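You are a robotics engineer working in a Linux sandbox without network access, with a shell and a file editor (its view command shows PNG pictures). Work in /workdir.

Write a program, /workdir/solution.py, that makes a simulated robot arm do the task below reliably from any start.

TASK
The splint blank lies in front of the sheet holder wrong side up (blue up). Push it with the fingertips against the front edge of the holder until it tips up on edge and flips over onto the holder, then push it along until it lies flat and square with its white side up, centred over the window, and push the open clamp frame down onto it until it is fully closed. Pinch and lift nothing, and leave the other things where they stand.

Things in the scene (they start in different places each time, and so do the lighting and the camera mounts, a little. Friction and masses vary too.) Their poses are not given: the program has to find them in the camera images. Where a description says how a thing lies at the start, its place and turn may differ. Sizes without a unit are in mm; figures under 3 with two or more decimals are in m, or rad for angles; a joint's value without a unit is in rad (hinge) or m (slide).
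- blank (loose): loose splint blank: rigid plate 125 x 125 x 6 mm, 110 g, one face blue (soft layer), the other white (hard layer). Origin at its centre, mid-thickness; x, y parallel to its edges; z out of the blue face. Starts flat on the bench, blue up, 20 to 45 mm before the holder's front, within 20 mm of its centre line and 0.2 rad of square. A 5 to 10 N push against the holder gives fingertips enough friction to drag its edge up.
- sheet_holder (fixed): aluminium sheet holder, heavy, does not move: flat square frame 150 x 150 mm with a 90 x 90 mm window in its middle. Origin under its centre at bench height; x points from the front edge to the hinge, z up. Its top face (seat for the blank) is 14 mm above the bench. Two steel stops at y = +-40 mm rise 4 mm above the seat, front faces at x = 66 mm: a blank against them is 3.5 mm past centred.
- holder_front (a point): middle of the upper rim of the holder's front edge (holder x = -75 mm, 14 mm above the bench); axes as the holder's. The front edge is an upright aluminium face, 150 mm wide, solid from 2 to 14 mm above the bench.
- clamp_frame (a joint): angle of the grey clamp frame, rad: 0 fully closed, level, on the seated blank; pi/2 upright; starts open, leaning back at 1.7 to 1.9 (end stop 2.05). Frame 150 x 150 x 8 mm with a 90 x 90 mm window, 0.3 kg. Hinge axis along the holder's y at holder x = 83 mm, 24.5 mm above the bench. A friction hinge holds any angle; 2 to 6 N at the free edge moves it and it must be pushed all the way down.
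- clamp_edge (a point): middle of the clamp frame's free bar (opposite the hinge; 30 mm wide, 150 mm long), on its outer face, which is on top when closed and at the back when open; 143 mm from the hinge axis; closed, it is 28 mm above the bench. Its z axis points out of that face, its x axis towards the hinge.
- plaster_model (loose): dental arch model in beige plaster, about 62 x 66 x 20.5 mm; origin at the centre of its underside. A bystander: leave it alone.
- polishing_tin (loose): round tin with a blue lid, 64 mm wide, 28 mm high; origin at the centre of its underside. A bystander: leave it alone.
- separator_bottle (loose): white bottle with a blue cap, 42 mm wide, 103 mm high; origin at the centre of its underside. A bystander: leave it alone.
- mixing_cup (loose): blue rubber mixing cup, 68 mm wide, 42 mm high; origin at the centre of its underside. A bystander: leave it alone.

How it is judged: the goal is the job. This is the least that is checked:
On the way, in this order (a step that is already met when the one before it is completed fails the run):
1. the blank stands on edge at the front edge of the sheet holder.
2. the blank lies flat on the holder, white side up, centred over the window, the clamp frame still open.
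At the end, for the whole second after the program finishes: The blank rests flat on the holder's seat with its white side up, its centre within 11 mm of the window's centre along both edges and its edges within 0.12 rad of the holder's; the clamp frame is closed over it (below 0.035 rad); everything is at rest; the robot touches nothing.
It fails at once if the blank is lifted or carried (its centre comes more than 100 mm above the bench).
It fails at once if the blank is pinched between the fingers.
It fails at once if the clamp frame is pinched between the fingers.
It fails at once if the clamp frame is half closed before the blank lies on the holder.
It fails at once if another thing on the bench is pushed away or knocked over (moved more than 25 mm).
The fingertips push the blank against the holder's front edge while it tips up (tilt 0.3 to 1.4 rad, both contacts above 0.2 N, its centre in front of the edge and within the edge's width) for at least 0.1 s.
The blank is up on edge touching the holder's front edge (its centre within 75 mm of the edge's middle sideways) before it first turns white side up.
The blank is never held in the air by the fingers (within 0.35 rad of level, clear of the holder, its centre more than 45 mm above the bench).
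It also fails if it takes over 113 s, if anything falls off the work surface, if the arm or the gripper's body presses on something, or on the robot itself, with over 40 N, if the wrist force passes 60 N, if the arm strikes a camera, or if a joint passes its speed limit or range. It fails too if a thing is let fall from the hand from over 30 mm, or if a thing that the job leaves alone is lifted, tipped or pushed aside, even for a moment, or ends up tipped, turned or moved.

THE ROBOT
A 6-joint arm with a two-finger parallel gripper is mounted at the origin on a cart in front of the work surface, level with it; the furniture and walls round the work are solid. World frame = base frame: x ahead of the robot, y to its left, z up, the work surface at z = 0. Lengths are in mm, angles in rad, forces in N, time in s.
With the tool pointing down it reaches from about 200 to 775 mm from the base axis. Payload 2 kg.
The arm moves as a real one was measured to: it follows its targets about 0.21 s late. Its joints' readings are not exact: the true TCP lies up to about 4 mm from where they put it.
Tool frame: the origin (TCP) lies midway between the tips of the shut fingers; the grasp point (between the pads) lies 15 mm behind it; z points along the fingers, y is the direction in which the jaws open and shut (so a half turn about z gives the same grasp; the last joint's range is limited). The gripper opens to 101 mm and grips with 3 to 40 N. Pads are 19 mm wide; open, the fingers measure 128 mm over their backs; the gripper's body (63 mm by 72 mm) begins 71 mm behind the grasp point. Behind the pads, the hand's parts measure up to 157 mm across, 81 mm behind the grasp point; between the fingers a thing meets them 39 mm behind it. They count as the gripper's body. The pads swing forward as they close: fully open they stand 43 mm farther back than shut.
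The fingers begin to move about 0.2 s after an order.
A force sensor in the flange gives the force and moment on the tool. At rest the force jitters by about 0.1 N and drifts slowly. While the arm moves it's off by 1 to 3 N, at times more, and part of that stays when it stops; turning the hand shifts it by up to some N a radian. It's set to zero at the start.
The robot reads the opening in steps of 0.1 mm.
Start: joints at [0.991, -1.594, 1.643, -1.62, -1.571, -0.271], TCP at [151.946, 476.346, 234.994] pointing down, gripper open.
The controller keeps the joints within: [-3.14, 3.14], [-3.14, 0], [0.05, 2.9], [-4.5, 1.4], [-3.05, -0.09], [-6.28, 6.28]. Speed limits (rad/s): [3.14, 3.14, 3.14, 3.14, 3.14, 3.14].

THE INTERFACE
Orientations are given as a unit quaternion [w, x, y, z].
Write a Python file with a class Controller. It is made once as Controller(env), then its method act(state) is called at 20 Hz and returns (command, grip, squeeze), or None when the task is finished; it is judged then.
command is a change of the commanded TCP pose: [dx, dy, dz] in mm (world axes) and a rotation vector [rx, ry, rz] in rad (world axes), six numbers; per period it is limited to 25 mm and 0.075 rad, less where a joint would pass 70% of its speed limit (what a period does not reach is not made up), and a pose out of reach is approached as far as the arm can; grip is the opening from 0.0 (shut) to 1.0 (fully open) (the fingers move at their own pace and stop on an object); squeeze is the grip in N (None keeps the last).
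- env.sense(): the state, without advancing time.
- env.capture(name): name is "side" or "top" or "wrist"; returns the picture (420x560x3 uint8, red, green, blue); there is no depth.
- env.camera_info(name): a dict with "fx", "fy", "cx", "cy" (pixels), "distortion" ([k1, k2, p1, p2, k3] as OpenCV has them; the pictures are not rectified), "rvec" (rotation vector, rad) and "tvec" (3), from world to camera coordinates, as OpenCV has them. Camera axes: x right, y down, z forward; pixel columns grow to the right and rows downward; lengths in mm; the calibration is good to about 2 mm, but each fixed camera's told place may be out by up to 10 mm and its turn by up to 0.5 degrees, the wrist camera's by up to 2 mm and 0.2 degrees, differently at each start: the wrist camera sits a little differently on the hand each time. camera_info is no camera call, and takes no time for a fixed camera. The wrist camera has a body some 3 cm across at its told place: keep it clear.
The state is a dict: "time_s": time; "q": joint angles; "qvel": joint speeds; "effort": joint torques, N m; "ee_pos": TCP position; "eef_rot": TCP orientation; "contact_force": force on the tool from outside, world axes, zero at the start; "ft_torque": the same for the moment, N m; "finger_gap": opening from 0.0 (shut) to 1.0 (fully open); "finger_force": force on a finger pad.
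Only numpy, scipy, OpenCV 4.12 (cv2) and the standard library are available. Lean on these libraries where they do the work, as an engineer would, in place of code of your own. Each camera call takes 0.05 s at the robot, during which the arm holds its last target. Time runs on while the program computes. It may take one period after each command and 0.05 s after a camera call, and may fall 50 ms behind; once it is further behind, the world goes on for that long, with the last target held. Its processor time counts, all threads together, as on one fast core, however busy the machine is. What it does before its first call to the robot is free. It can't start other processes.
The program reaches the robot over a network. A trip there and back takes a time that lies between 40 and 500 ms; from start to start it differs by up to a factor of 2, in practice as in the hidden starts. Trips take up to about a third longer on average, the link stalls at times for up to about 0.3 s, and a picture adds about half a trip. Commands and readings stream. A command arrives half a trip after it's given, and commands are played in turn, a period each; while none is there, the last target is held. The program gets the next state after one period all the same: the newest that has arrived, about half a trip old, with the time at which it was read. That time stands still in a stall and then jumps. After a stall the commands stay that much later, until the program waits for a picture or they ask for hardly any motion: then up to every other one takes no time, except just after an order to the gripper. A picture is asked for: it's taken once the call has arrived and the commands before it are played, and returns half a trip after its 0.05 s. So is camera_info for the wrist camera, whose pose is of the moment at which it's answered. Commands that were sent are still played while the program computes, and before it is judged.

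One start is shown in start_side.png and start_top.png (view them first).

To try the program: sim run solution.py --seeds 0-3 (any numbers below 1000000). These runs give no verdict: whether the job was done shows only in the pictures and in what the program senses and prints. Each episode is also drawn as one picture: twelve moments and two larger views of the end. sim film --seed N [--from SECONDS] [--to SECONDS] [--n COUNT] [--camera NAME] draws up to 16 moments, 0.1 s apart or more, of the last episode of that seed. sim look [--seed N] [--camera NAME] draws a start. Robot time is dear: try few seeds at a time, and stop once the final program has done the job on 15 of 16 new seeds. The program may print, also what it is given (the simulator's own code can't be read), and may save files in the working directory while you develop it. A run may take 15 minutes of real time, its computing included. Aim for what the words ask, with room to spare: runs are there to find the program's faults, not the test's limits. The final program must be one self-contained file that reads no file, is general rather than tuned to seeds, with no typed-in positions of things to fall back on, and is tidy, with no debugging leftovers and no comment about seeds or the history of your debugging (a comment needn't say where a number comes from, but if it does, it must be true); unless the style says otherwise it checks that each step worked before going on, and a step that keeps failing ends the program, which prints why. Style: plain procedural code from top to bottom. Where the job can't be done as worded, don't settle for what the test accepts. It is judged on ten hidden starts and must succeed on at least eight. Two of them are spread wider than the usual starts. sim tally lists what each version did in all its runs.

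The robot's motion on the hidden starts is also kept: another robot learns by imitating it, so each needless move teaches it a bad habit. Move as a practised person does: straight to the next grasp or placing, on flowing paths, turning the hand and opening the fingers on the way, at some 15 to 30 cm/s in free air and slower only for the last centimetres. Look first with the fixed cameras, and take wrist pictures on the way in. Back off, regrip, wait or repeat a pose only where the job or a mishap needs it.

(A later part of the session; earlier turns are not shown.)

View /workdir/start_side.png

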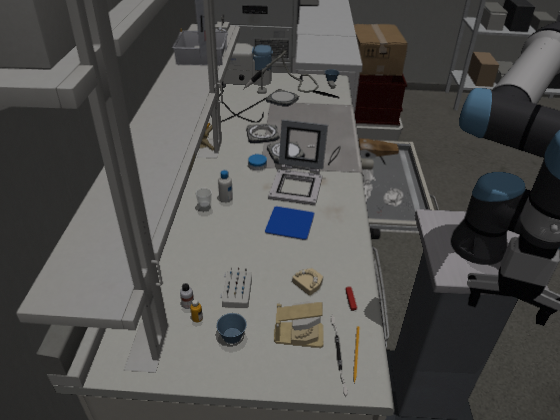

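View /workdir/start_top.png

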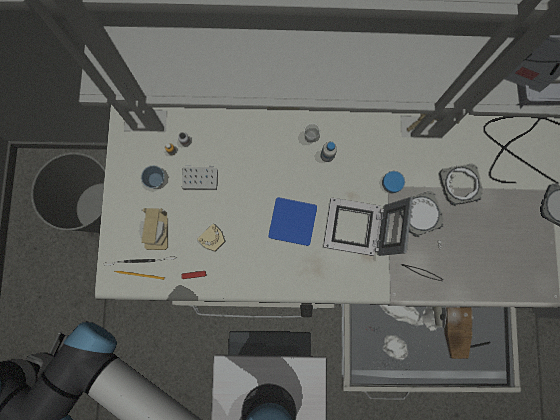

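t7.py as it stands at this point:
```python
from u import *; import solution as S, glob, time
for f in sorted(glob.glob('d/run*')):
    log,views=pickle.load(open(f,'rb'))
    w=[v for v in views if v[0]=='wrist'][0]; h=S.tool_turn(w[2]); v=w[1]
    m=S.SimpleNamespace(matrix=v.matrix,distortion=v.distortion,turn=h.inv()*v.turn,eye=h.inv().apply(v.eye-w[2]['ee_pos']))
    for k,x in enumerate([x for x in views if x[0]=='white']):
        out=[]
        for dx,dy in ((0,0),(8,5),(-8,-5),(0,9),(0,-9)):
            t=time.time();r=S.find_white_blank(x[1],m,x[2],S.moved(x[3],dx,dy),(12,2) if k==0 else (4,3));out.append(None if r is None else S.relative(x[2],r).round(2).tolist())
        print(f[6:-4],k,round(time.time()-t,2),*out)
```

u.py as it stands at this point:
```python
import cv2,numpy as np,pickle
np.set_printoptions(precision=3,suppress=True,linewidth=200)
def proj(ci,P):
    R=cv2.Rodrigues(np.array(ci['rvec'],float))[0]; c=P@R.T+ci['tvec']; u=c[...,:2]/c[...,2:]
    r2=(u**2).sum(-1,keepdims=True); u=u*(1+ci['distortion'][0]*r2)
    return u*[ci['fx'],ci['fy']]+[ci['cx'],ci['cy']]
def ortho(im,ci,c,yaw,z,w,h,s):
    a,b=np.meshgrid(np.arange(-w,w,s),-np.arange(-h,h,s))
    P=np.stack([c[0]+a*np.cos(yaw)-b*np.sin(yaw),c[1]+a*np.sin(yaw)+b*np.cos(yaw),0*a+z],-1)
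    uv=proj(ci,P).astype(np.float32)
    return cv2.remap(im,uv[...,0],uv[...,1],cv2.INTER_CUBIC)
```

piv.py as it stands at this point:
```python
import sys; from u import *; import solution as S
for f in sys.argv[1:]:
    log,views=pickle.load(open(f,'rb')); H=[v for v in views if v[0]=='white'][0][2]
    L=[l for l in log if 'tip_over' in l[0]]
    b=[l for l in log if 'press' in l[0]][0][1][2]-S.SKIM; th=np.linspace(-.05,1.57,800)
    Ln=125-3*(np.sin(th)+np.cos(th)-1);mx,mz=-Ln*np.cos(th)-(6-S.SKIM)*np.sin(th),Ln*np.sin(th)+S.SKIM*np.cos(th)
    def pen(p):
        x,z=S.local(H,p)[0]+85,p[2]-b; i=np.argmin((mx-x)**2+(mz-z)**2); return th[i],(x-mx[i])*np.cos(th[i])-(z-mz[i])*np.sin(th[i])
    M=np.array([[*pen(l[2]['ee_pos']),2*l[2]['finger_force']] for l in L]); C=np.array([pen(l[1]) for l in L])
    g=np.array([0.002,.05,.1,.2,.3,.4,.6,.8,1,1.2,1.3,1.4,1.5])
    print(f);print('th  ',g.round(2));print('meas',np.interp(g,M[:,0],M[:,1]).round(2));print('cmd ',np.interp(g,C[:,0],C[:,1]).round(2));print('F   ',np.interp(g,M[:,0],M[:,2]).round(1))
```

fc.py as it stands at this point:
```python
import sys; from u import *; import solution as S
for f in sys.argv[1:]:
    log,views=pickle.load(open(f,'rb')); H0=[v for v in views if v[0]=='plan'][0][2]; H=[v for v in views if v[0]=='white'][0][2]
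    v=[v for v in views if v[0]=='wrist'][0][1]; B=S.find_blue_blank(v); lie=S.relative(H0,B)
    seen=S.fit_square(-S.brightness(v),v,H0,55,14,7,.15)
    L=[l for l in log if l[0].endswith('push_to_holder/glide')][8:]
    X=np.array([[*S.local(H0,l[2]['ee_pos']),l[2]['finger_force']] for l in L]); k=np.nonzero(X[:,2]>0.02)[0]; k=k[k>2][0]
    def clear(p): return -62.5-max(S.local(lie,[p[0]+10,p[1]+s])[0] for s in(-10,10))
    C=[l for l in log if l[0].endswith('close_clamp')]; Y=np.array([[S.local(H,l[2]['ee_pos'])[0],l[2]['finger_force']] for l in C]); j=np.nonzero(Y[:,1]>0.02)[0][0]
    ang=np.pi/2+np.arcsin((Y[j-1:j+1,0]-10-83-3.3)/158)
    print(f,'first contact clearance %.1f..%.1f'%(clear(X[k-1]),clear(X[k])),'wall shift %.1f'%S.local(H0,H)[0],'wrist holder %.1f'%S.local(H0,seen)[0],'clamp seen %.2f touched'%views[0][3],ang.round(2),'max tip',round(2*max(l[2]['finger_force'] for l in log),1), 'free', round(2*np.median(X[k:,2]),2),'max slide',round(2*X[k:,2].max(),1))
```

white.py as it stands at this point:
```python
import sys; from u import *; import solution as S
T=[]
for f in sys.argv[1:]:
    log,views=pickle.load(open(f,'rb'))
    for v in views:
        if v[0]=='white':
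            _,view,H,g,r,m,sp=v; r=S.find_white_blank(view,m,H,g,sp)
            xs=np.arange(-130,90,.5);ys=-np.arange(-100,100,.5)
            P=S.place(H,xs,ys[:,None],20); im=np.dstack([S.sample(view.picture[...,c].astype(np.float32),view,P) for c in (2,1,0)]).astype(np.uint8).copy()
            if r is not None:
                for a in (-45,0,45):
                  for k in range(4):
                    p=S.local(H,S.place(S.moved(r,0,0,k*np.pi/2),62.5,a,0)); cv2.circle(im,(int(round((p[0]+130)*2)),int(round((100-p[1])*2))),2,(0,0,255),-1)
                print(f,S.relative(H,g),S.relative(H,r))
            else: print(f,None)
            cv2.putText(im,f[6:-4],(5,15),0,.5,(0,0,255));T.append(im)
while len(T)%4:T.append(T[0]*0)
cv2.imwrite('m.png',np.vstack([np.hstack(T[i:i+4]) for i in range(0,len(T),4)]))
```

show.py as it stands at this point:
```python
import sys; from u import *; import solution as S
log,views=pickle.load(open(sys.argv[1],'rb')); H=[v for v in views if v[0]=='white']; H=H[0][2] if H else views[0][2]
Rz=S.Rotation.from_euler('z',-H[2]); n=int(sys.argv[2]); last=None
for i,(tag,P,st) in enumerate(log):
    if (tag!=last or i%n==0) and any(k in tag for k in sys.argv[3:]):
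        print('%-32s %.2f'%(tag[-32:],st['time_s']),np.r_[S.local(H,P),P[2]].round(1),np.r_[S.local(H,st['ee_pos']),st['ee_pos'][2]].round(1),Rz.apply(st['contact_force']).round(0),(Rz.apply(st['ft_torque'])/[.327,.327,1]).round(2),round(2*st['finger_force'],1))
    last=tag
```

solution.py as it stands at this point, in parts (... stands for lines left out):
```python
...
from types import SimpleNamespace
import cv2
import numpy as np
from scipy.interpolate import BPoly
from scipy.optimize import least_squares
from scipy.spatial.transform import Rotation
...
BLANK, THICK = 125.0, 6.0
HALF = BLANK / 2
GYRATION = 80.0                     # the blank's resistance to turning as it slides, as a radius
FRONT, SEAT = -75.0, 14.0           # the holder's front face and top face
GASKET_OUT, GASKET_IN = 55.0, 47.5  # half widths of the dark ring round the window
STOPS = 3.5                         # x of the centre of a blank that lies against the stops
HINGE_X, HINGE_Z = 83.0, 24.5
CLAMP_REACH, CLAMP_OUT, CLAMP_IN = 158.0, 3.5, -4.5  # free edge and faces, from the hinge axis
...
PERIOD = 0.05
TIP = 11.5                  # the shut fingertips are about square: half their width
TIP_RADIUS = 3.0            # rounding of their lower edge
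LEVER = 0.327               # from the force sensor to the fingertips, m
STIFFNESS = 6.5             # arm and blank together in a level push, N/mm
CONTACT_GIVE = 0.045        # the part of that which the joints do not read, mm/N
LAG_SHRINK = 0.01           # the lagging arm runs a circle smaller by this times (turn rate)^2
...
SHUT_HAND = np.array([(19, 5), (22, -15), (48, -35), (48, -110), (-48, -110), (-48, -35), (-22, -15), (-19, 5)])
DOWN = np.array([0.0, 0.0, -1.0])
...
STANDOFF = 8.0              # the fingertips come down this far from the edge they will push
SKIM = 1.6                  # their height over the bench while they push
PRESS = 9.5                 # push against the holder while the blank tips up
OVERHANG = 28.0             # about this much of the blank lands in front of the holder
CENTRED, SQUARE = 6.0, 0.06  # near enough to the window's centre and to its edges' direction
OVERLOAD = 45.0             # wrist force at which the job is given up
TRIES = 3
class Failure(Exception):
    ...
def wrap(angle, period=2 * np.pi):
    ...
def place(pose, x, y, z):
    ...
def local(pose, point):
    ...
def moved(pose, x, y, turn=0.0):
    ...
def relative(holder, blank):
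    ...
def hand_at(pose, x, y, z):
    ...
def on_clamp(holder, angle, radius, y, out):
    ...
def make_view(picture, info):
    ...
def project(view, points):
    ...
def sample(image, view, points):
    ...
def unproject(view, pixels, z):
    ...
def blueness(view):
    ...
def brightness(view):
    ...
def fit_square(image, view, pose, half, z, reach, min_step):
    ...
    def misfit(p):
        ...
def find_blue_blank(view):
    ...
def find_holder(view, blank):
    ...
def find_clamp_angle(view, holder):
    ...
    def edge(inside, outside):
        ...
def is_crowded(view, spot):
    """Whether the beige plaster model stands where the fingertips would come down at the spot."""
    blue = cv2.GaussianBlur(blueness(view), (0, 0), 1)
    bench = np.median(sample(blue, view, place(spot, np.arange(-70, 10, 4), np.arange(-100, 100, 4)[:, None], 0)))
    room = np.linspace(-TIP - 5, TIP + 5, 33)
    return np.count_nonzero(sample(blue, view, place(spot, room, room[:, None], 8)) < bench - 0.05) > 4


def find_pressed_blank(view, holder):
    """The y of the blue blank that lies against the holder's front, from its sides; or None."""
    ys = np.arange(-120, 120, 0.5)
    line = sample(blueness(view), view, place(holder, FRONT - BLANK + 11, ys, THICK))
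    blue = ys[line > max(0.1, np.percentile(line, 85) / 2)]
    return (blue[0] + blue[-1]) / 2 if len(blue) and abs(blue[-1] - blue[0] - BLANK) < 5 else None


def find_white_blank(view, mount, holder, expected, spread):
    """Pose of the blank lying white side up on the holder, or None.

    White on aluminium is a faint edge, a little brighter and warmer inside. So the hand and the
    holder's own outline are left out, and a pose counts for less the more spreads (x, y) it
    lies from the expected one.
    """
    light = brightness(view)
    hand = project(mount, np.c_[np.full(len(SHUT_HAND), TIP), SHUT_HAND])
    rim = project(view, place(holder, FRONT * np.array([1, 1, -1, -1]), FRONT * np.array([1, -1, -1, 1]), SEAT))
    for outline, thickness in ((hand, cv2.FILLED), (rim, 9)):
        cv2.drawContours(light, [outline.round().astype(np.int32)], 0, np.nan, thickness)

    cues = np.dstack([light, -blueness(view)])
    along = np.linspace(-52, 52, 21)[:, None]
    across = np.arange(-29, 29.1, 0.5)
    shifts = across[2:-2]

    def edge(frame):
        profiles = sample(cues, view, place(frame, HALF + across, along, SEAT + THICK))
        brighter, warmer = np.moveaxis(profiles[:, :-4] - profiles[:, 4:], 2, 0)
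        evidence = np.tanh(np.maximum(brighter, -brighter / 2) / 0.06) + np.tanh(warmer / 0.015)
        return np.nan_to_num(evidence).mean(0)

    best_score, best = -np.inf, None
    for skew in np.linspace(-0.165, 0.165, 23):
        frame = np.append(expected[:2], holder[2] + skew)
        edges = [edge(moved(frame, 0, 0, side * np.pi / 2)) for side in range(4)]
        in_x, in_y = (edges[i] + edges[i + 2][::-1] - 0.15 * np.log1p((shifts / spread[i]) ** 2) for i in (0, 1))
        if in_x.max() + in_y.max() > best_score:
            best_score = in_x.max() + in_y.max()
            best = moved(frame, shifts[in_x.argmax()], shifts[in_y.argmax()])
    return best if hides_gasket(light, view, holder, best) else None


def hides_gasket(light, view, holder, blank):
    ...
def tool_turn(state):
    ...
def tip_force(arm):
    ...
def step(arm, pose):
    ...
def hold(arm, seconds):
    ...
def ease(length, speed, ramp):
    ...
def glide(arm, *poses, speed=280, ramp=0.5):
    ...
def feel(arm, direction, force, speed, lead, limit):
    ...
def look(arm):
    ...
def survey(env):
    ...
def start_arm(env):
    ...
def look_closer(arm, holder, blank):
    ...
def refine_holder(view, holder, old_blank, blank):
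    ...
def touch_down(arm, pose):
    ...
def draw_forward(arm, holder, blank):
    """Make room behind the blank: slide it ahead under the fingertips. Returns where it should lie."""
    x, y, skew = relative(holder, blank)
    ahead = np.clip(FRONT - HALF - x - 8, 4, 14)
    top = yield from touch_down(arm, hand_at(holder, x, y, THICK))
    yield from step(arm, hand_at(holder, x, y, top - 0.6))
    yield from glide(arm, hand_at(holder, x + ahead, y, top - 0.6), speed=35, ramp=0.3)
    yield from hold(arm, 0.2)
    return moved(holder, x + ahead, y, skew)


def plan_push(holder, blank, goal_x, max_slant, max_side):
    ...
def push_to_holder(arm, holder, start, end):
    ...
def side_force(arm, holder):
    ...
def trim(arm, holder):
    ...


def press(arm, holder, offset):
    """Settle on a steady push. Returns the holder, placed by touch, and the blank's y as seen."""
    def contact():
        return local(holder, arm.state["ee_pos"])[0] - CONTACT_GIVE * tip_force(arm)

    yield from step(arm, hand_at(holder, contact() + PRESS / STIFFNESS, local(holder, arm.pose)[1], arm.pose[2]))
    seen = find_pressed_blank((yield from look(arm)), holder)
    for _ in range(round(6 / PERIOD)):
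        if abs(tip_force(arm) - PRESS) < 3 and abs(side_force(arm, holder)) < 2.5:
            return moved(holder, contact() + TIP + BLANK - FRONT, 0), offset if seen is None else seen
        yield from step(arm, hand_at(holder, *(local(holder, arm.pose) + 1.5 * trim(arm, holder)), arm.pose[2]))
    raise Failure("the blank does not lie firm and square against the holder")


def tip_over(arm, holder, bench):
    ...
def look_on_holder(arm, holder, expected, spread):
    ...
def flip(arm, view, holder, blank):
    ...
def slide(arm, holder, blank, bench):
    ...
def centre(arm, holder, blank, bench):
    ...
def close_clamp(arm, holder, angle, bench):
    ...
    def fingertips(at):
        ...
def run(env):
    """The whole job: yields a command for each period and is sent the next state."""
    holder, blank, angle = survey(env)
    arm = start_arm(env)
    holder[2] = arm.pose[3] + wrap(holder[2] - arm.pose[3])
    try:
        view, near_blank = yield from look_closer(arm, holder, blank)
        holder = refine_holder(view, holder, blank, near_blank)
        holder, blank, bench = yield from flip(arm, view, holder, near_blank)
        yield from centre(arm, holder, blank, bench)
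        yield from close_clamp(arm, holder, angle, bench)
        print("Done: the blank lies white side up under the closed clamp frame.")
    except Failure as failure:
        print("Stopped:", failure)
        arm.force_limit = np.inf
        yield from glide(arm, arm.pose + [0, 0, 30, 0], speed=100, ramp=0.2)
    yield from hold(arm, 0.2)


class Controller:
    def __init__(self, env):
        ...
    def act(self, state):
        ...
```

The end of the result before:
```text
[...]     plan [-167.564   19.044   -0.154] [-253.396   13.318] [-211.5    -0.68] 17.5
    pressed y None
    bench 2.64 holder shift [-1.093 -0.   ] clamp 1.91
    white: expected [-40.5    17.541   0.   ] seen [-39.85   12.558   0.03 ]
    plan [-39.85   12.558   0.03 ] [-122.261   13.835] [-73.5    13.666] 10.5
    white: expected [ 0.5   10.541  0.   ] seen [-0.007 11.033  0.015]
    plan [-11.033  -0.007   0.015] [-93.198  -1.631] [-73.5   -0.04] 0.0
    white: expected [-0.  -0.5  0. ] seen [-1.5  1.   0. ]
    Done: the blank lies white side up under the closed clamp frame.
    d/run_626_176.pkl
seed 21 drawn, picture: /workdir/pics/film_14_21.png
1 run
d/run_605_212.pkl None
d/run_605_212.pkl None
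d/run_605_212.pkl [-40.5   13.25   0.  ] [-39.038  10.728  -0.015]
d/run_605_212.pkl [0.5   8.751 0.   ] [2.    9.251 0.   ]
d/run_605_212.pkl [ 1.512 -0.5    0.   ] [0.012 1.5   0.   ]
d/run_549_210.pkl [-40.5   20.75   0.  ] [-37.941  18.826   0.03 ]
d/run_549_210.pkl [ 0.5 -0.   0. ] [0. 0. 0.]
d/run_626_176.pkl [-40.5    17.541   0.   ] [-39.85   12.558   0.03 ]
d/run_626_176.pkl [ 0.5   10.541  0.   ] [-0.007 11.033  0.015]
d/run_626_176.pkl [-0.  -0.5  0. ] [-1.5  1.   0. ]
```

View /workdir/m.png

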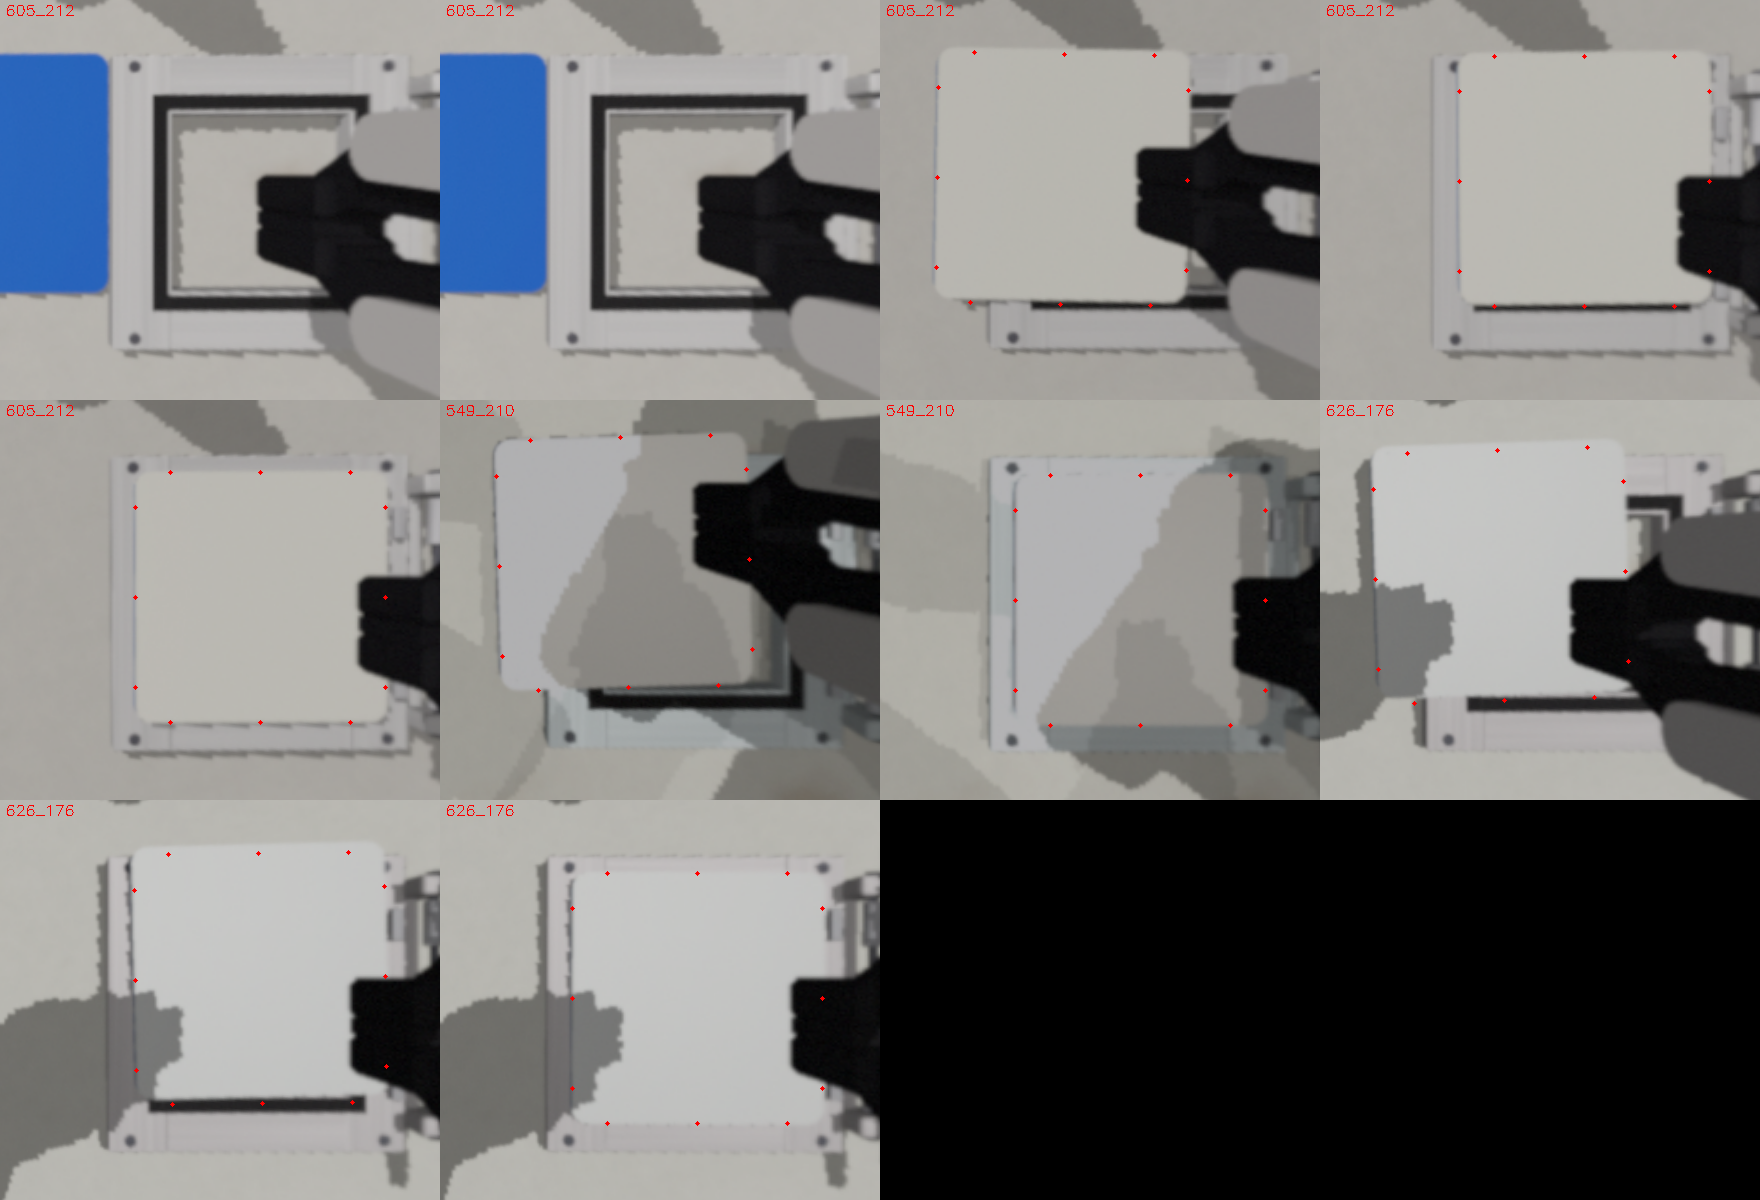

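```bash
cd /workdir; python3 - <<'E'
s=open('solution.py').read()
def rep(a,b):
    global s
    assert a in s,a; s=s.replace(a,b)
rep('''        evidence = np.tanh(np.maximum(brighter, -brighter / 2) / 0.06) + np.tanh(warmer / 0.015)
''','''        faint = np.tanh(np.maximum(brighter, -brighter / 2) / 0.06) + np.tanh(warmer / 0.015)
        evidence = faint + 2 * np.tanh(np.maximum(brighter, 0) / 0.8)  # a strong edge peaks at its middle
''')
rep('''def find_pressed_blank(view, holder):
    """The y of the blue blank that lies against the holder's front, from its sides; or None."""''','''def find_pressed_blank(view, holder, hand_y):
    """The y of the blue blank that lies against the holder, from its side farther from the hand; or None."""''')
rep('''    return (blue[0] + blue[-1]) / 2 if len(blue) and abs(blue[-1] - blue[0] - BLANK) < 5 else None
''','''    if len(blue) == 0 or not 0.8 * BLANK < blue[-1] - blue[0] < BLANK + 5:
        return None
    return blue[0] + HALF if hand_y - blue[0] > blue[-1] - hand_y else blue[-1] - HALF
''')
rep('''    yield from step(arm, hand_at(holder, contact() + PRESS / STIFFNESS, local(holder, arm.pose)[1], arm.pose[2]))
    seen = find_pressed_blank((yield from look(arm)), holder)''','''    hand_y = local(holder, arm.pose)[1]
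    yield from step(arm, hand_at(holder, contact() + PRESS / STIFFNESS, hand_y, arm.pose[2]))
    seen = find_pressed_blank((yield from look(arm)), holder, hand_y)''')
open('solution.py','w').write(s)
t=open('devtail.py').read().replace("def find_pressed_blank(view, holder):\n    r = _fp(view, holder)","def find_pressed_blank(view, holder, y):\n    r = _fp(view, holder, y)")
open('devtail.py','w').write(t)
E
python3 t7.py | cut -c1-130; python3 - <<'E'
import sys,glob; sys.path.insert(0,'/workdir')
from u import *; import solution as S
for f in sorted(glob.glob('/workdir/d/run*')):
    log,views=pickle.load(open(f,'rb')); W=[v for v in views if v[0]=='wrist' and v[2]['ee_pos'][2]<10]; P=[v for v in views if v[0]=='plan']
    if W: H=P[0][2]; print(f,S.find_pressed_blank(W[0][1],H,S.local(H,W[0][2]['ee_pos'])[1]))
E
```

```text
472_183 0 0.12 [-40.0, -1.0, 0.0] [-40.0, -1.0, 0.0] [-40.0, -1.0, 0.0] [-40.0, -1.0, 0.0] [-40.0, -1.0, 0.0]
472_183 1 0.07 [1.5, -0.0, 0.0] [1.5, -0.0, 0.0] [1.5, -0.0, 0.0] [1.5, -0.0, 0.0] [1.5, -0.0, 0.0]
478_245 0 0.1 [-39.02, 3.27, -0.01] [-39.1, 2.89, -0.01] [-39.5, 2.24, 0.0] [-38.99, 14.27, -0.01] [-39.5, -2.26, 0.0]
478_245 1 0.12 [0.5, -0.01, -0.01] [0.49, 4.11, -0.01] [0.51, -4.13, -0.01] [0.5, 8.99, -0.01] [0.5, -9.01, -0.01]
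478_245 2 0.12 [0.01, 0.51, -0.01] [-0.02, 3.64, -0.01] [0.01, -4.61, -0.01] [0.02, 10.01, -0.01] [0.01, -8.49, -0.01]
526_221 0 0.11 None None None None None
526_221 1 0.11 None None None None None
545_218 0 0.11 [-39.5, 4.75, 0.0] [-39.07, 4.85, -0.01] [-39.43, 4.61, -0.01] [-39.14, 4.73, -0.01] [-39.5, 4.75, 0.0]
545_218 1 0.11 [1.5, -0.5, 0.0] [2.0, -0.0, 0.0] [1.5, -0.5, 0.0] [2.0, -0.5, 0.0] [1.5, -0.5, 0.0]
549_210 0 0.12 [-37.96, 19.33, 0.03] [-38.29, 18.57, 0.03] [-38.09, 19.06, 0.03] [-38.19, 19.31, 0.03] [-38.23, 19.32, 0.03]
549_210 1 0.07 [0.0, 0.0, 0.0] [0.0, 0.0, 0.0] [0.0, -0.0, 0.0] [0.0, 0.0, 0.0] [0.0, 0.0, 0.0]
549_72 0 0.14 [-42.5, -0.0, 0.0] [-42.5, 0.0, 0.0] [-42.5, -0.0, 0.0] [-42.5, -0.0, 0.0] [-42.5, -0.5, 0.0]
549_72 1 0.11 [0.0, -0.5, 0.0] [0.0, -0.5, 0.0] [0.0, -0.5, 0.0] [0.0, 0.0, 0.0] [0.0, -0.5, 0.0]
549_72 2 0.11 [-1.5, -0.5, 0.0] [-1.5, -0.5, 0.0] [-1.5, -0.5, 0.0] [-1.5, -0.5, 0.0] [-1.5, -0.5, 0.0]
549_72 3 0.13 [-1.0, -0.51, 0.02] [-1.5, -0.5, 0.0] [-1.08, -0.4, 0.02] [-1.36, -0.52, 0.02] [-1.13, -0.52, 0.02]
605_212 0 0.11 None None None None None
605_212 1 0.11 None None None None None
605_212 2 0.11 [-39.05, 11.71, -0.03] [-39.1, 11.35, -0.01] [-39.45, 11.61, -0.01] [-39.32, 11.71, -0.03] [-39.28, 11.72, -0.03]
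605_212 3 0.11 [2.0, 9.75, 0.0] [2.06, 9.65, 0.02] [1.91, 9.89, 0.02] [2.0, 9.75, 0.0] [2.0, 9.75, 0.0]
605_212 4 0.11 [0.01, 1.5, 0.0] [0.01, 2.0, 0.0] [0.51, 1.5, 0.0] [0.01, 1.5, 0.0] [0.51, 1.5, 0.0]
626_176 0 0.11 [-39.87, 13.06, 0.03] [-39.71, 12.82, 0.03] [-40.02, 13.3, 0.03] [-40.1, 13.05, 0.03] [-39.68, 12.58, 0.04]
626_176 1 0.11 [-0.06, 12.52, 0.03] [-0.42, 12.77, 0.03] [-0.21, 12.76, 0.03] [-0.4, 13.03, 0.01] [-0.16, 12.53, 0.01]
626_176 2 0.11 [-1.5, 1.0, 0.0] [-1.5, 1.5, 0.0] [-1.5, 1.0, 0.0] [-1.5, 1.5, 0.0] [-1.5, 1.0, 0.0]
/workdir/d/run_472_183.pkl 0.0
/workdir/d/run_526_221.pkl -19.5
/workdir/d/run_545_218.pkl 5.0
/workdir/d/run_549_210.pkl 21.0
/workdir/d/run_549_72.pkl 0.5
/workdir/d/run_605_212.pkl 13.5
/workdir/d/run_626_176.pkl None
```

```bash
cd /workdir; python3 - <<'E'
from u import *; import solution as S
log,views=pickle.load(open('d/run_626_176.pkl','rb')); W=[v for v in views if v[0]=='wrist' and v[2]['ee_pos'][2]<10]; H=[v for v in views if v[0]=='plan'][0][2]
v=W[0][1]; print(S.sample(S.blueness(v),v,S.place(H,-189,np.arange(-120,120,4.),6)).round(2)); cv2.imwrite('m.png',v.picture[...,::-1])
E
```

View /workdir/m.png

```text
[-0.02 -0.02 -0.02 -0.02 -0.02 -0.02 -0.02 -0.02 -0.02 -0.02 -0.02 -0.02 -0.02 -0.02 -0.02 -0.02 -0.02 -0.02 -0.01 -0.01 -0.01 -0.01 -0.01 -0.01  0.   -0.03 -0.    0.03  0.04  0.02  0.04 -0.01  0.02
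 -0.01 -0.01 -0.01 -0.01 -0.01  0.38  0.56  0.56  0.57  0.56  0.56  0.56  0.56  0.56  0.56  0.56  0.57  0.17 -0.02 -0.02 -0.02 -0.02 -0.02 -0.02 -0.02 -0.02 -0.02]
```

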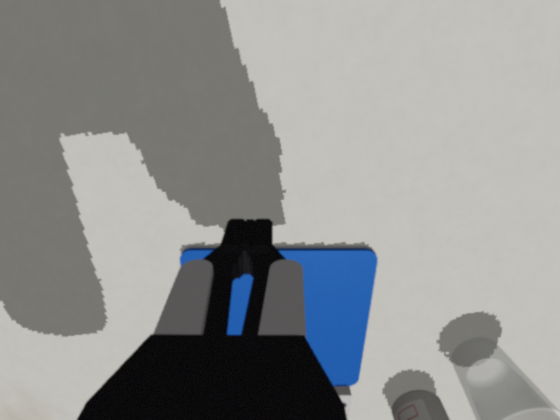

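```bash
cd /workdir; python3 - <<'E'
s=open('solution.py').read()
i=s.index("def find_pressed_blank"); j=s.index("def find_white_blank")
s=s[:i]+'''def find_pressed_blank(view, holder, expected, hand_y):
    """The y of the blue blank that lies against the holder, by its side farther from the hand; or None."""
    ys = expected + np.copysign(1, expected - hand_y) * np.arange(-12, 12.1, 0.5)
    side = np.copysign(HALF, expected - hand_y)
    line = sample(blueness(view), view, place(holder, FRONT - BLANK + 11, ys + side, THICK))
    return ys[np.argmax(line < (line[0] + line[-1]) / 2)] if line[0] - line[-1] > 0.1 else None


'''+s[j:]
s=s.replace("holder, hand_y)\n    for _","holder, offset, hand_y)\n    for _")
open('solution.py','w').write(s)
t=open('devtail.py').read().replace("def find_pressed_blank(view, holder, y):\n    r = _fp(view, holder, y)","def find_pressed_blank(view, holder, *y):\n    r = _fp(view, holder, *y)")
open('devtail.py','w').write(t)
E
python3 - <<'E'
import sys,glob; sys.path.insert(0,'/workdir')
from u import *; import solution as S
for f,e in zip(sorted(glob.glob('/workdir/d/run*')),(-1,0,-18,5.7,22,0,14.6,17.5)):
    log,views=pickle.load(open(f,'rb')); W=[v for v in views if v[0]=='wrist' and v[2]['ee_pos'][2]<10]; P=[v for v in views if v[0]=='plan']
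    if W: H=P[0][2]; print(f,S.find_pressed_blank(W[0][1],H,e,S.local(H,W[0][2]['ee_pos'])[1]))
E
mkdir -p old; mv d/run* old/; cat solution.py devtail.py > dev.py; sim run dev.py --seeds 1000-1003
```

```text
/workdir/d/run_472_183.pkl 0.5
/workdir/d/run_526_221.pkl -19.5
/workdir/d/run_545_218.pkl 4.7
/workdir/d/run_549_210.pkl 20.5
/workdir/d/run_549_72.pkl 0.0
/workdir/d/run_605_212.pkl 14.1
/workdir/d/run_626_176.pkl 17.5
seed 1000: ran (26.39 s, 0.17 s of it while the program computed)
  peaks (forces smoothed over 0.04 s; joint_speed as a share of its limit): {'wrist_N': 21.24, 'joint_speed': 0.25}
  printed:
    plan [-168.598  -12.277    0.099] [-249.866  -39.045] [-211.5    -15.843] 0.0
    pressed y -1.5
    bench 1.32 holder shift [ 0.498 -0.   ] clamp 1.82
    white: expected [-40.5  -1.5   0. ] seen [-41.   -2.5   0. ]
    plan [-41.   -2.5   0. ] [-123.      -6.747] [-73.5    -3.765] 0.0
    white: expected [ 0.5 -0.   0. ] seen [-0.5 -0.   0. ]
    Done: the blank lies white side up under the closed clamp frame.
    d/run_465_217.pkl
seed 1001: ran (26.62 s, 0.26 s of it while the program computed)
  peaks (forces smoothed over 0.04 s; joint_speed as a share of its limit): {'wrist_N': 28.15, 'joint_speed': 0.3}
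  printed:
    plan [-179.983  -11.983   -0.162] [-267.062  -26.836] [-211.5  -25. ] 0.0
    pressed y -1.0
    bench 1.21 holder shift [-3.92  0.  ] clamp 1.73
    white: expected [-40.5  -1.    0. ] seen [-38.  -1.   0.]
    plan [-38.  -1.   0.] [-120.      -2.831] [-73.5    -1.623] 0.0
    white: expected [ 0.5 -0.   0. ] seen [ 1.5 -0.5  0. ]
    Done: the blank lies white side up under the closed clamp frame.
    d/run_486_274.pkl
seed 1002: ran (26.05 s, 0.23 s of it while the program computed)
  peaks (forces smoothed over 0.04 s; joint_speed as a share of its limit): {'wrist_N': 15.69, 'joint_speed': 0.23}
  printed:
    plan [-174.056    1.889   -0.153] [-258.904    1.89 ] [-211.5    -11.973] 0.0
    pressed y 0.0
    bench 2.26 holder shift [-2.603 -0.   ] clamp 1.87
    white: expected [-40.5  -0.    0. ] seen [-44.015  -0.947  -0.015]
    plan [-44.015  -0.947  -0.015] [-126.2     -1.342] [-73.5   -1.33] 0.0
    white: expected [0.5 0.  0. ] seen [ 0.5 -1.   0. ]
    Done: the blank lies white side up under the closed clamp frame.
    d/run_604_241.pkl
seed 1003: ran (26.12 s, 0.15 s of it while the program computed)
  peaks (forces smoothed over 0.04 s; joint_speed as a share of its limit): {'wrist_N': 22.03, 'joint_speed': 0.29}
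  printed:
    plan [-162.281    9.154    0.036] [-245.486   32.095] [-211.5     23.087] 0.0
    pressed y -1.0
    bench 1.36 holder shift [-0.579  0.   ] clamp 1.89
    white: expected [-40.5  -1.    0. ] seen [-41.  -1.   0.]
    plan [-41.  -1.   0.] [-123.      -2.699] [-73.5    -1.506] 0.0
    white: expected [ 0.5 -0.   0. ] seen [1.5 0.5 0. ]
    Done: the blank lies white side up under the closed clamp frame.
    d/run_448_249.pkl
seed 1000 drawn, picture: /workdir/pics/film_18_1000.png
seed 1001 drawn, picture: /workdir/pics/film_18_1001.png
seed 1002 drawn, picture: /workdir/pics/film_18_1002.png
seed 1003 drawn, picture: /workdir/pics/film_18_1003.png
4 run
```

```bash
cd /workdir; python3 piv.py d/run* | grep -E "run|^F"; python3 fc.py d/run*; python3 white.py d/run* >/dev/null;  python3 show.py d/run_486_274.pkl 3 push_to_holder/ press | tail -28
```

View /workdir/m.png

View /workdir/pics/film_18_1001.png

```text
d/run_448_249.pkl
F    [ 8.   7.   6.8  7.7  8.5  9.4 10.8 11.6 11.8 10.1  9.2  8.7  8.1]
d/run_465_217.pkl
F    [ 8.6  7.6  7.2  7.7  8.2  8.8  9.8 10.5 11.1 10.1  9.3  8.7  7.7]
d/run_486_274.pkl
F    [ 7.9  6.9  6.9  7.8  9.  10.1 12.2 13.3 13.   9.9  8.3  6.6  5.7]
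d/run_604_241.pkl
F    [7.7 7.  6.7 7.  7.5 7.9 8.7 9.1 9.5 8.9 8.3 8.  7.5]
d/run_448_249.pkl first contact clearance 3.0..0.4 wall shift -0.6 wrist holder 2.7 clamp seen 1.89 touched [1.89 1.85] max tip 20.8 free 0.25 max slide 0.4
d/run_465_217.pkl first contact clearance 1.8..-0.1 wall shift 0.5 wrist holder 2.2 clamp seen 1.82 touched [1.81 1.78] max tip 20.3 free 0.25 max slide 0.4
d/run_486_274.pkl first contact clearance 6.0..4.6 wall shift -3.9 wrist holder 2.6 clamp seen 1.73 touched [1.77 1.72] max tip 27.2 free 0.21 max slide 0.3
d/run_604_241.pkl first contact clearance 3.9..1.6 wall shift -2.6 wrist holder 3.3 clamp seen 1.87 touched [1.88 1.86] max tip 14.8 free 0.2 max slide 0.3
p/push_to_holder/touch_down/feel 6.47 [-263.1  -26.8    3. ] [-263.1  -26.8    4.2] [ 0. -1.  0.] [-0.04 -0.04  0.  ] 0.0
p/push_to_holder/touch_down/feel 6.54 [-263.1  -26.8    2.7] [-263.1  -26.9    4. ] [ 1. -1.  1.] [-0.04 -0.03 -0.  ] 0.0
p/push_to_holder/touch_down/feel 6.78 [-263.1  -26.8    2.4] [-263.1  -26.8    3.5] [ 0. -1.  0.] [-0.06 -0.07  0.01] 0.0
p/push_to_holder/touch_down/feel 6.92 [-263.1  -26.8    1.9] [-263.1  -26.8    3.1] [ 0. -1. -0.] [-0.02 -0.04  0.01] 0.0
p/push_to_holder/touch_down/feel 7.08 [-263.1  -26.8    1.6] [-263.1  -26.8    2.8] [ 0. -1. -0.] [-0.04 -0.03  0.  ] 0.0
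p/push_to_holder/touch_down/feel 7.23 [-263.1  -26.8    1.2] [-263.1  -26.8    2.3] [ 0. -1.  0.] [-0.04 -0.06  0.01] 0.0
p/push_to_holder/touch_down/feel 7.37 [-263.1  -26.8    0.8] [-263.1  -26.8    2. ] [ 0. -1.  1.] [-0.02 -0.04  0.  ] 0.0
p/push_to_holder/touch_down/feel 7.53 [-263.1  -26.8    0.4] [-263.1  -26.8    1.6] [ 1. -1.  0.] [-0.01 -0.07 -0.  ] 0.0
p/push_to_holder/touch_down/feel 7.67 [-263.1  -26.8    0. ] [-263.1  -26.8    1.2] [ 1. -1. -0.] [-0.05 -0.01  0.01] 0.0
flip/push_to_holder/glide        7.76 [-263.1  -26.8    1.4] [-263.1  -26.8    1.1] [-1. -3.  7.] [-2.49  1.3   0.01] 7.0
flip/push_to_holder/glide        7.83 [-263.1  -26.8    2.8] [-263.1  -26.7    1. ] [-2. -6. 12.] [-4.61  2.34  0.01] 12.2
flip/push_to_holder/glide        7.97 [-262.1  -26.8    2.8] [-263.1  -26.6    1. ] [ -4. -10.  23.] [-9.38  4.65  0.01] 23.7
flip/push_to_holder/glide        8.13 [-256.9  -26.6    2.8] [-263.2  -26.8    1.1] [ 0. -3.  1.] [-1.58  0.43 -0.01] 1.9
flip/push_to_holder/glide        8.28 [-249.6  -26.4    2.8] [-262.9  -26.8    2.1] [ 0. -1. -0.] [-0.02  0.03 -0.  ] 0.0
flip/push_to_holder/glide        8.43 [-242.3  -26.1    2.8] [-261.1  -26.7    2.6] [-0. -1. -0.] [-0.04  0.08 -0.  ] 0.0
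flip/push_to_holder/glide        8.57 [-234.9  -25.8    2.8] [-256.2  -26.6    2.8] [-0. -1. -1.] [-0.05  0.14  0.01] 0.2
flip/push_to_holder/glide        8.73 [-227.5  -25.6    2.8] [-249.1  -26.3    2.8] [-1. -1. -0.] [-0.07  0.19  0.  ] 0.2
flip/push_to_holder/glide        8.88 [-220.2  -25.3    2.8] [-242.3  -26.1    2.8] [-0. -1.  1.] [-0.08  0.21  0.  ] 0.2
flip/push_to_holder/glide        9.02 [-213.9  -25.1    2.8] [-235.4  -25.8    2.8] [-1. -0. -0.] [-0.06  0.19 -0.01] 0.2
flip/push_to_holder/glide        9.18 [-211.6  -25.     2.8] [-227.2  -25.5    2.8] [-0. -1.  1.] [-0.12  0.18 -0.01] 0.2
flip/push_to_holder/feel         9.28 [-211.3  -25.     2.8] [-222.4  -25.4    2.8] [-1. -0.  0.] [-0.1   0.2  -0.01] 0.2
flip/push_to_holder/feel         9.32 [-211.1  -25.     2.8] [-220.8  -25.3    2.8] [-0. -1.  0.] [-0.12  0.18  0.  ] 0.2
flip/push_to_holder/feel         9.47 [-210.3  -25.     2.8] [-215.2  -25.1    2.8] [-0. -2. -0.] [-0.15  0.13 -0.  ] 0.2
flip/push_to_holder/feel         9.63 [-209.6  -25.     2.8] [-212.4  -25.     2.8] [-0. -1.  1.] [-0.16  0.22 -0.  ] 0.3
flip/push_to_holder/feel         9.77 [-209.4  -25.     2.8] [-211.3  -25.     2.8] [-2. -2.  0.] [-0.31  1.52 -0.02] 1.6
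flip/press                       9.88 [-210.   -25.     2.8] [-211.2  -25.     2.7] [-6. -2.  3.] [-0.89  5.69 -0.03] 5.8
flip/press/look/look/hold        9.93 [-210.   -25.     2.8] [-211.1  -25.     2.7] [-8. -2.  4.] [-1.18  7.46 -0.03] 7.6
flip/press/look/look/hold        10.07 [-210.   -25.     2.8] [-210.9  -25.     2.7] [-12.  -3.   7.] [-1.91 11.6  -0.04] 11.7
```

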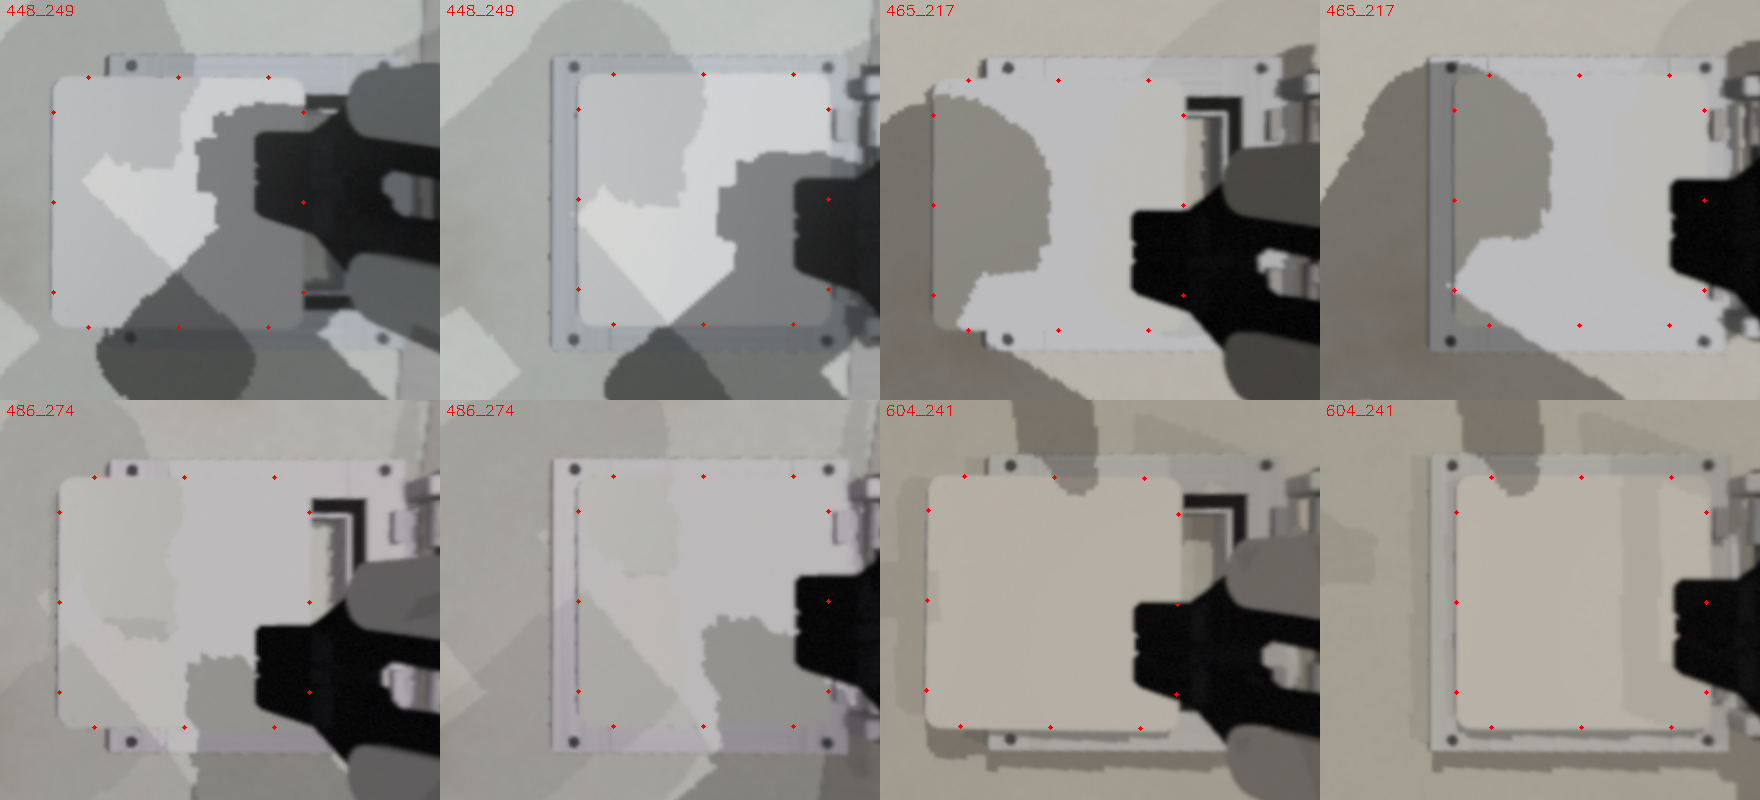

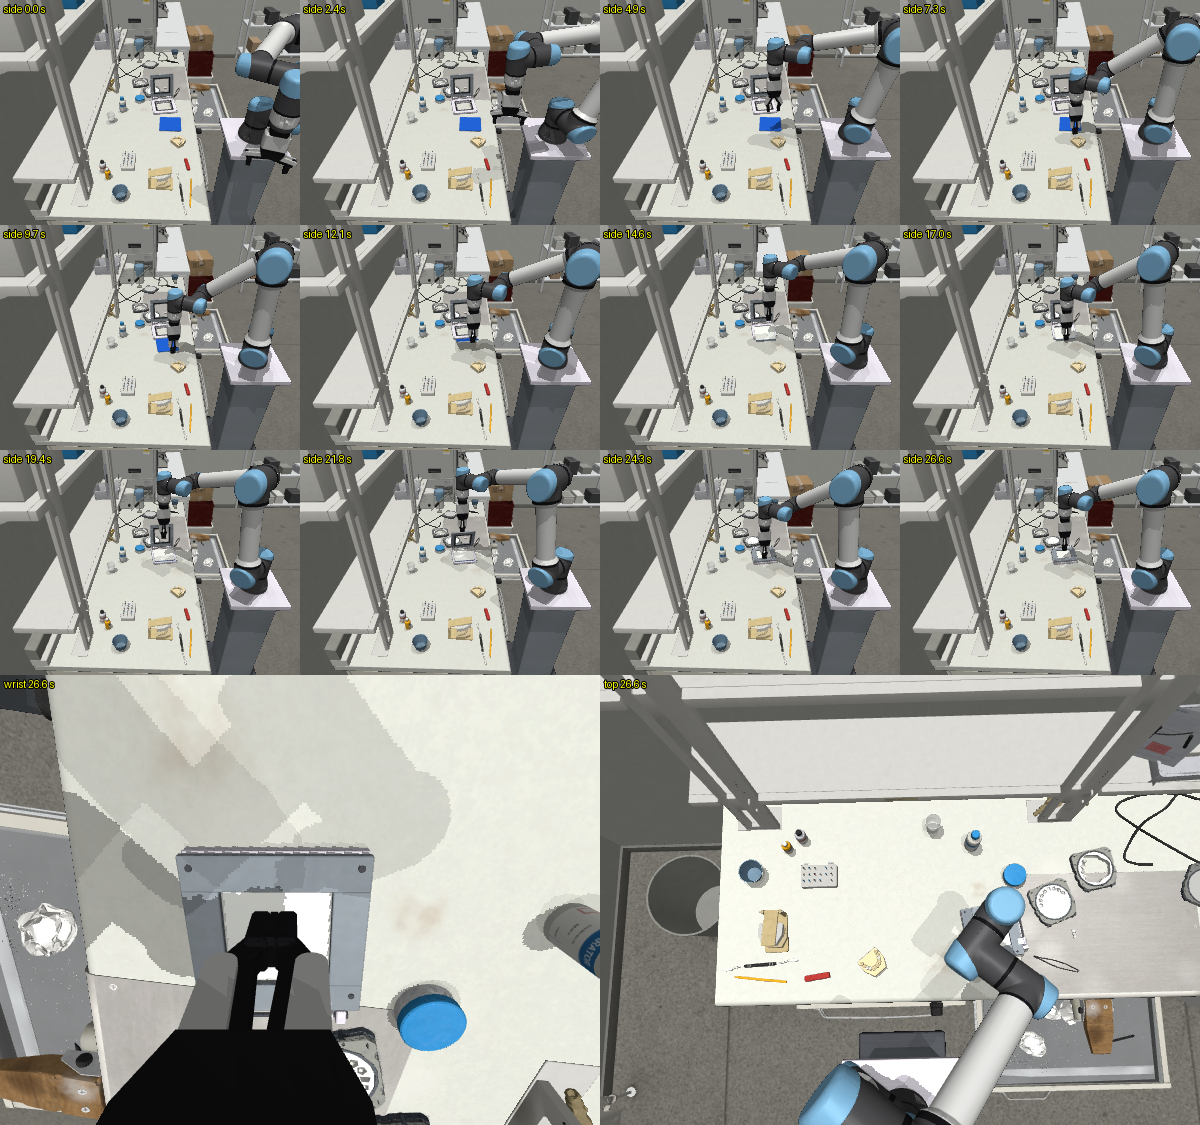

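```bash
cd /workdir; python3 - <<'E'
s=open('solution.py').read()
a="ramp=0.2)\n    yield from hold(arm, 0.2)\n"; assert a in s
s=s.replace(a,"ramp=0.2)\n    yield from hold(arm, 0.5)  # the arm comes to rest\n")
open('solution.py','w').write(s)
E
md5sum solution.py; mv d/run* old/; cat solution.py devtail.py > dev.py; sim run dev.py --seeds 2000-2005 | grep -v drawn
```

```text
7903f546c02a785bb5e0484c126b1b35  solution.py
seed 2000: ran (26.73 s, 0.13 s of it while the program computed)
  peaks (forces smoothed over 0.04 s; joint_speed as a share of its limit): {'wrist_N': 17.77, 'joint_speed': 0.24}
  printed:
    plan [-166.16    -9.584   -0.037] [-249.33   -30.068] [-211.5  -20.9] 0.0
    pressed y -0.5
    bench 1.85 holder shift [-0.73 -0.  ] clamp 1.81
    white: expected [-40.5  -0.5   0. ] seen [-43.     -0.537   0.015]
    plan [-43.     -0.537   0.015] [-125.154   -2.517] [-73.5    -0.772] 0.0
    white: expected [ 0.5 -0.   0. ] seen [0.  0.5 0. ]
    Done: the blank lies white side up under the closed clamp frame.
    d/run_571_147.pkl
seed 2001: ran (26.77 s, 0.29 s of it while the program computed)
  peaks (forces smoothed over 0.04 s; joint_speed as a share of its limit): {'wrist_N': 20.61, 'joint_speed': 0.28}
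  printed:
    plan [-171.509   -6.791    0.112] [-254.09   -19.799] [-211.5     -2.827] 0.0
    pressed y -0.5
    bench 1.60 holder shift [-4.574  0.   ] clamp 1.75
    white: expected [-40.5  -0.5   0. ] seen [-39.5  -0.5   0. ]
    plan [-39.5  -0.5   0. ] [-121.5     -1.381] [-73.5    -0.781] 0.0
    white: expected [ 0.5 -0.   0. ] seen [ 1.5 -0.5  0. ]
    Done: the blank lies white side up under the closed clamp frame.
    d/run_560_138.pkl
seed 2002: ran (27.19 s, 0.12 s of it while the program computed)
  peaks (forces smoothed over 0.04 s; joint_speed as a share of its limit): {'wrist_N': 17.05, 'joint_speed': 0.21}
  printed:
    plan [-165.     -14.051   -0.132] [-251.267  -31.592] [-211.5    -26.676] -1.7
    pressed y -2.67595481391073
    bench 2.23 holder shift [ 0.078 -0.   ] clamp 1.88
    white: expected [-40.5    -2.676   0.   ] seen [-41.     -2.176   0.   ]
    plan [-41.     -2.176   0.   ] [-123.      -5.872] [-73.5    -3.277] 0.0
    white: expected [0.5 0.  0. ] seen [-1.5 -0.5  0. ]
    Done: the blank lies white side up under the closed clamp frame.
    d/run_582_89.pkl
seed 2003: ran (26.24 s, 0.15 s of it while the program computed)
  peaks (forces smoothed over 0.04 s; joint_speed as a share of its limit): {'wrist_N': 22.62, 'joint_speed': 0.3}
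  printed:
    plan [-157.828  -14.426   -0.105] [-243.32   -33.541] [-211.5    -30.278] -5.3
    pressed y -6.277955891647114
    bench 1.32 holder shift [-1.586 -0.   ] clamp 1.76
    white: expected [-40.5    -6.278   0.   ] seen [-39.53   -4.263   0.015]
    plan [-39.53   -4.263   0.015] [-121.596  -12.894] [-73.5    -6.656] 0.0
    white: expected [0.5 0.  0. ] seen [2.    0.022 0.015]
    Done: the blank lies white side up under the closed clamp frame.
    d/run_506_92.pkl
seed 2004: ran (26.57 s, 0.12 s of it while the program computed)
  peaks (forces smoothed over 0.04 s; joint_speed as a share of its limit): {'wrist_N': 15.15, 'joint_speed': 0.24}
  printed:
    plan [-168.861  -18.       0.016] [-250.633  -47.899] [-211.5    -28.887] -3.9
    pressed y -4.887237535490728
    bench 2.02 holder shift [-0.676  0.   ] clamp 1.79
    white: expected [-40.5    -4.887   0.   ] seen [-40.     -3.887   0.   ]
    plan [-40.     -3.887   0.   ] [-122.     -10.654] [-73.5    -5.999] 0.0
    white: expected [ 0.5 -0.   0. ] seen [ 0.  -0.5  0. ]
    Done: the blank lies white side up under the closed clamp frame.
    d/run_633_200.pkl
seed 2005: ran (26.72 s, 0.15 s of it while the program computed)
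  peaks (forces smoothed over 0.04 s; joint_speed as a share of its limit): {'wrist_N': 23.18, 'joint_speed': 0.3}
  printed:
    plan [-181.447    3.036    0.075] [-264.462    2.335] [-211.5      4.318] 0.0
    pressed y -1.5
    bench 1.29 holder shift [0.516 0.   ] clamp 1.70
    white: expected [-40.5  -1.5   0. ] seen [-40.5  -1.5   0. ]
    plan [-40.5  -1.5   0. ] [-122.5     -4.079] [-73.5    -2.287] 0.0
    white: expected [0.5 0.  0. ] seen [-0.5 -0.   0. ]
    Done: the blank lies white side up under the closed clamp frame.
    d/run_481_210.pkl
6 run
```

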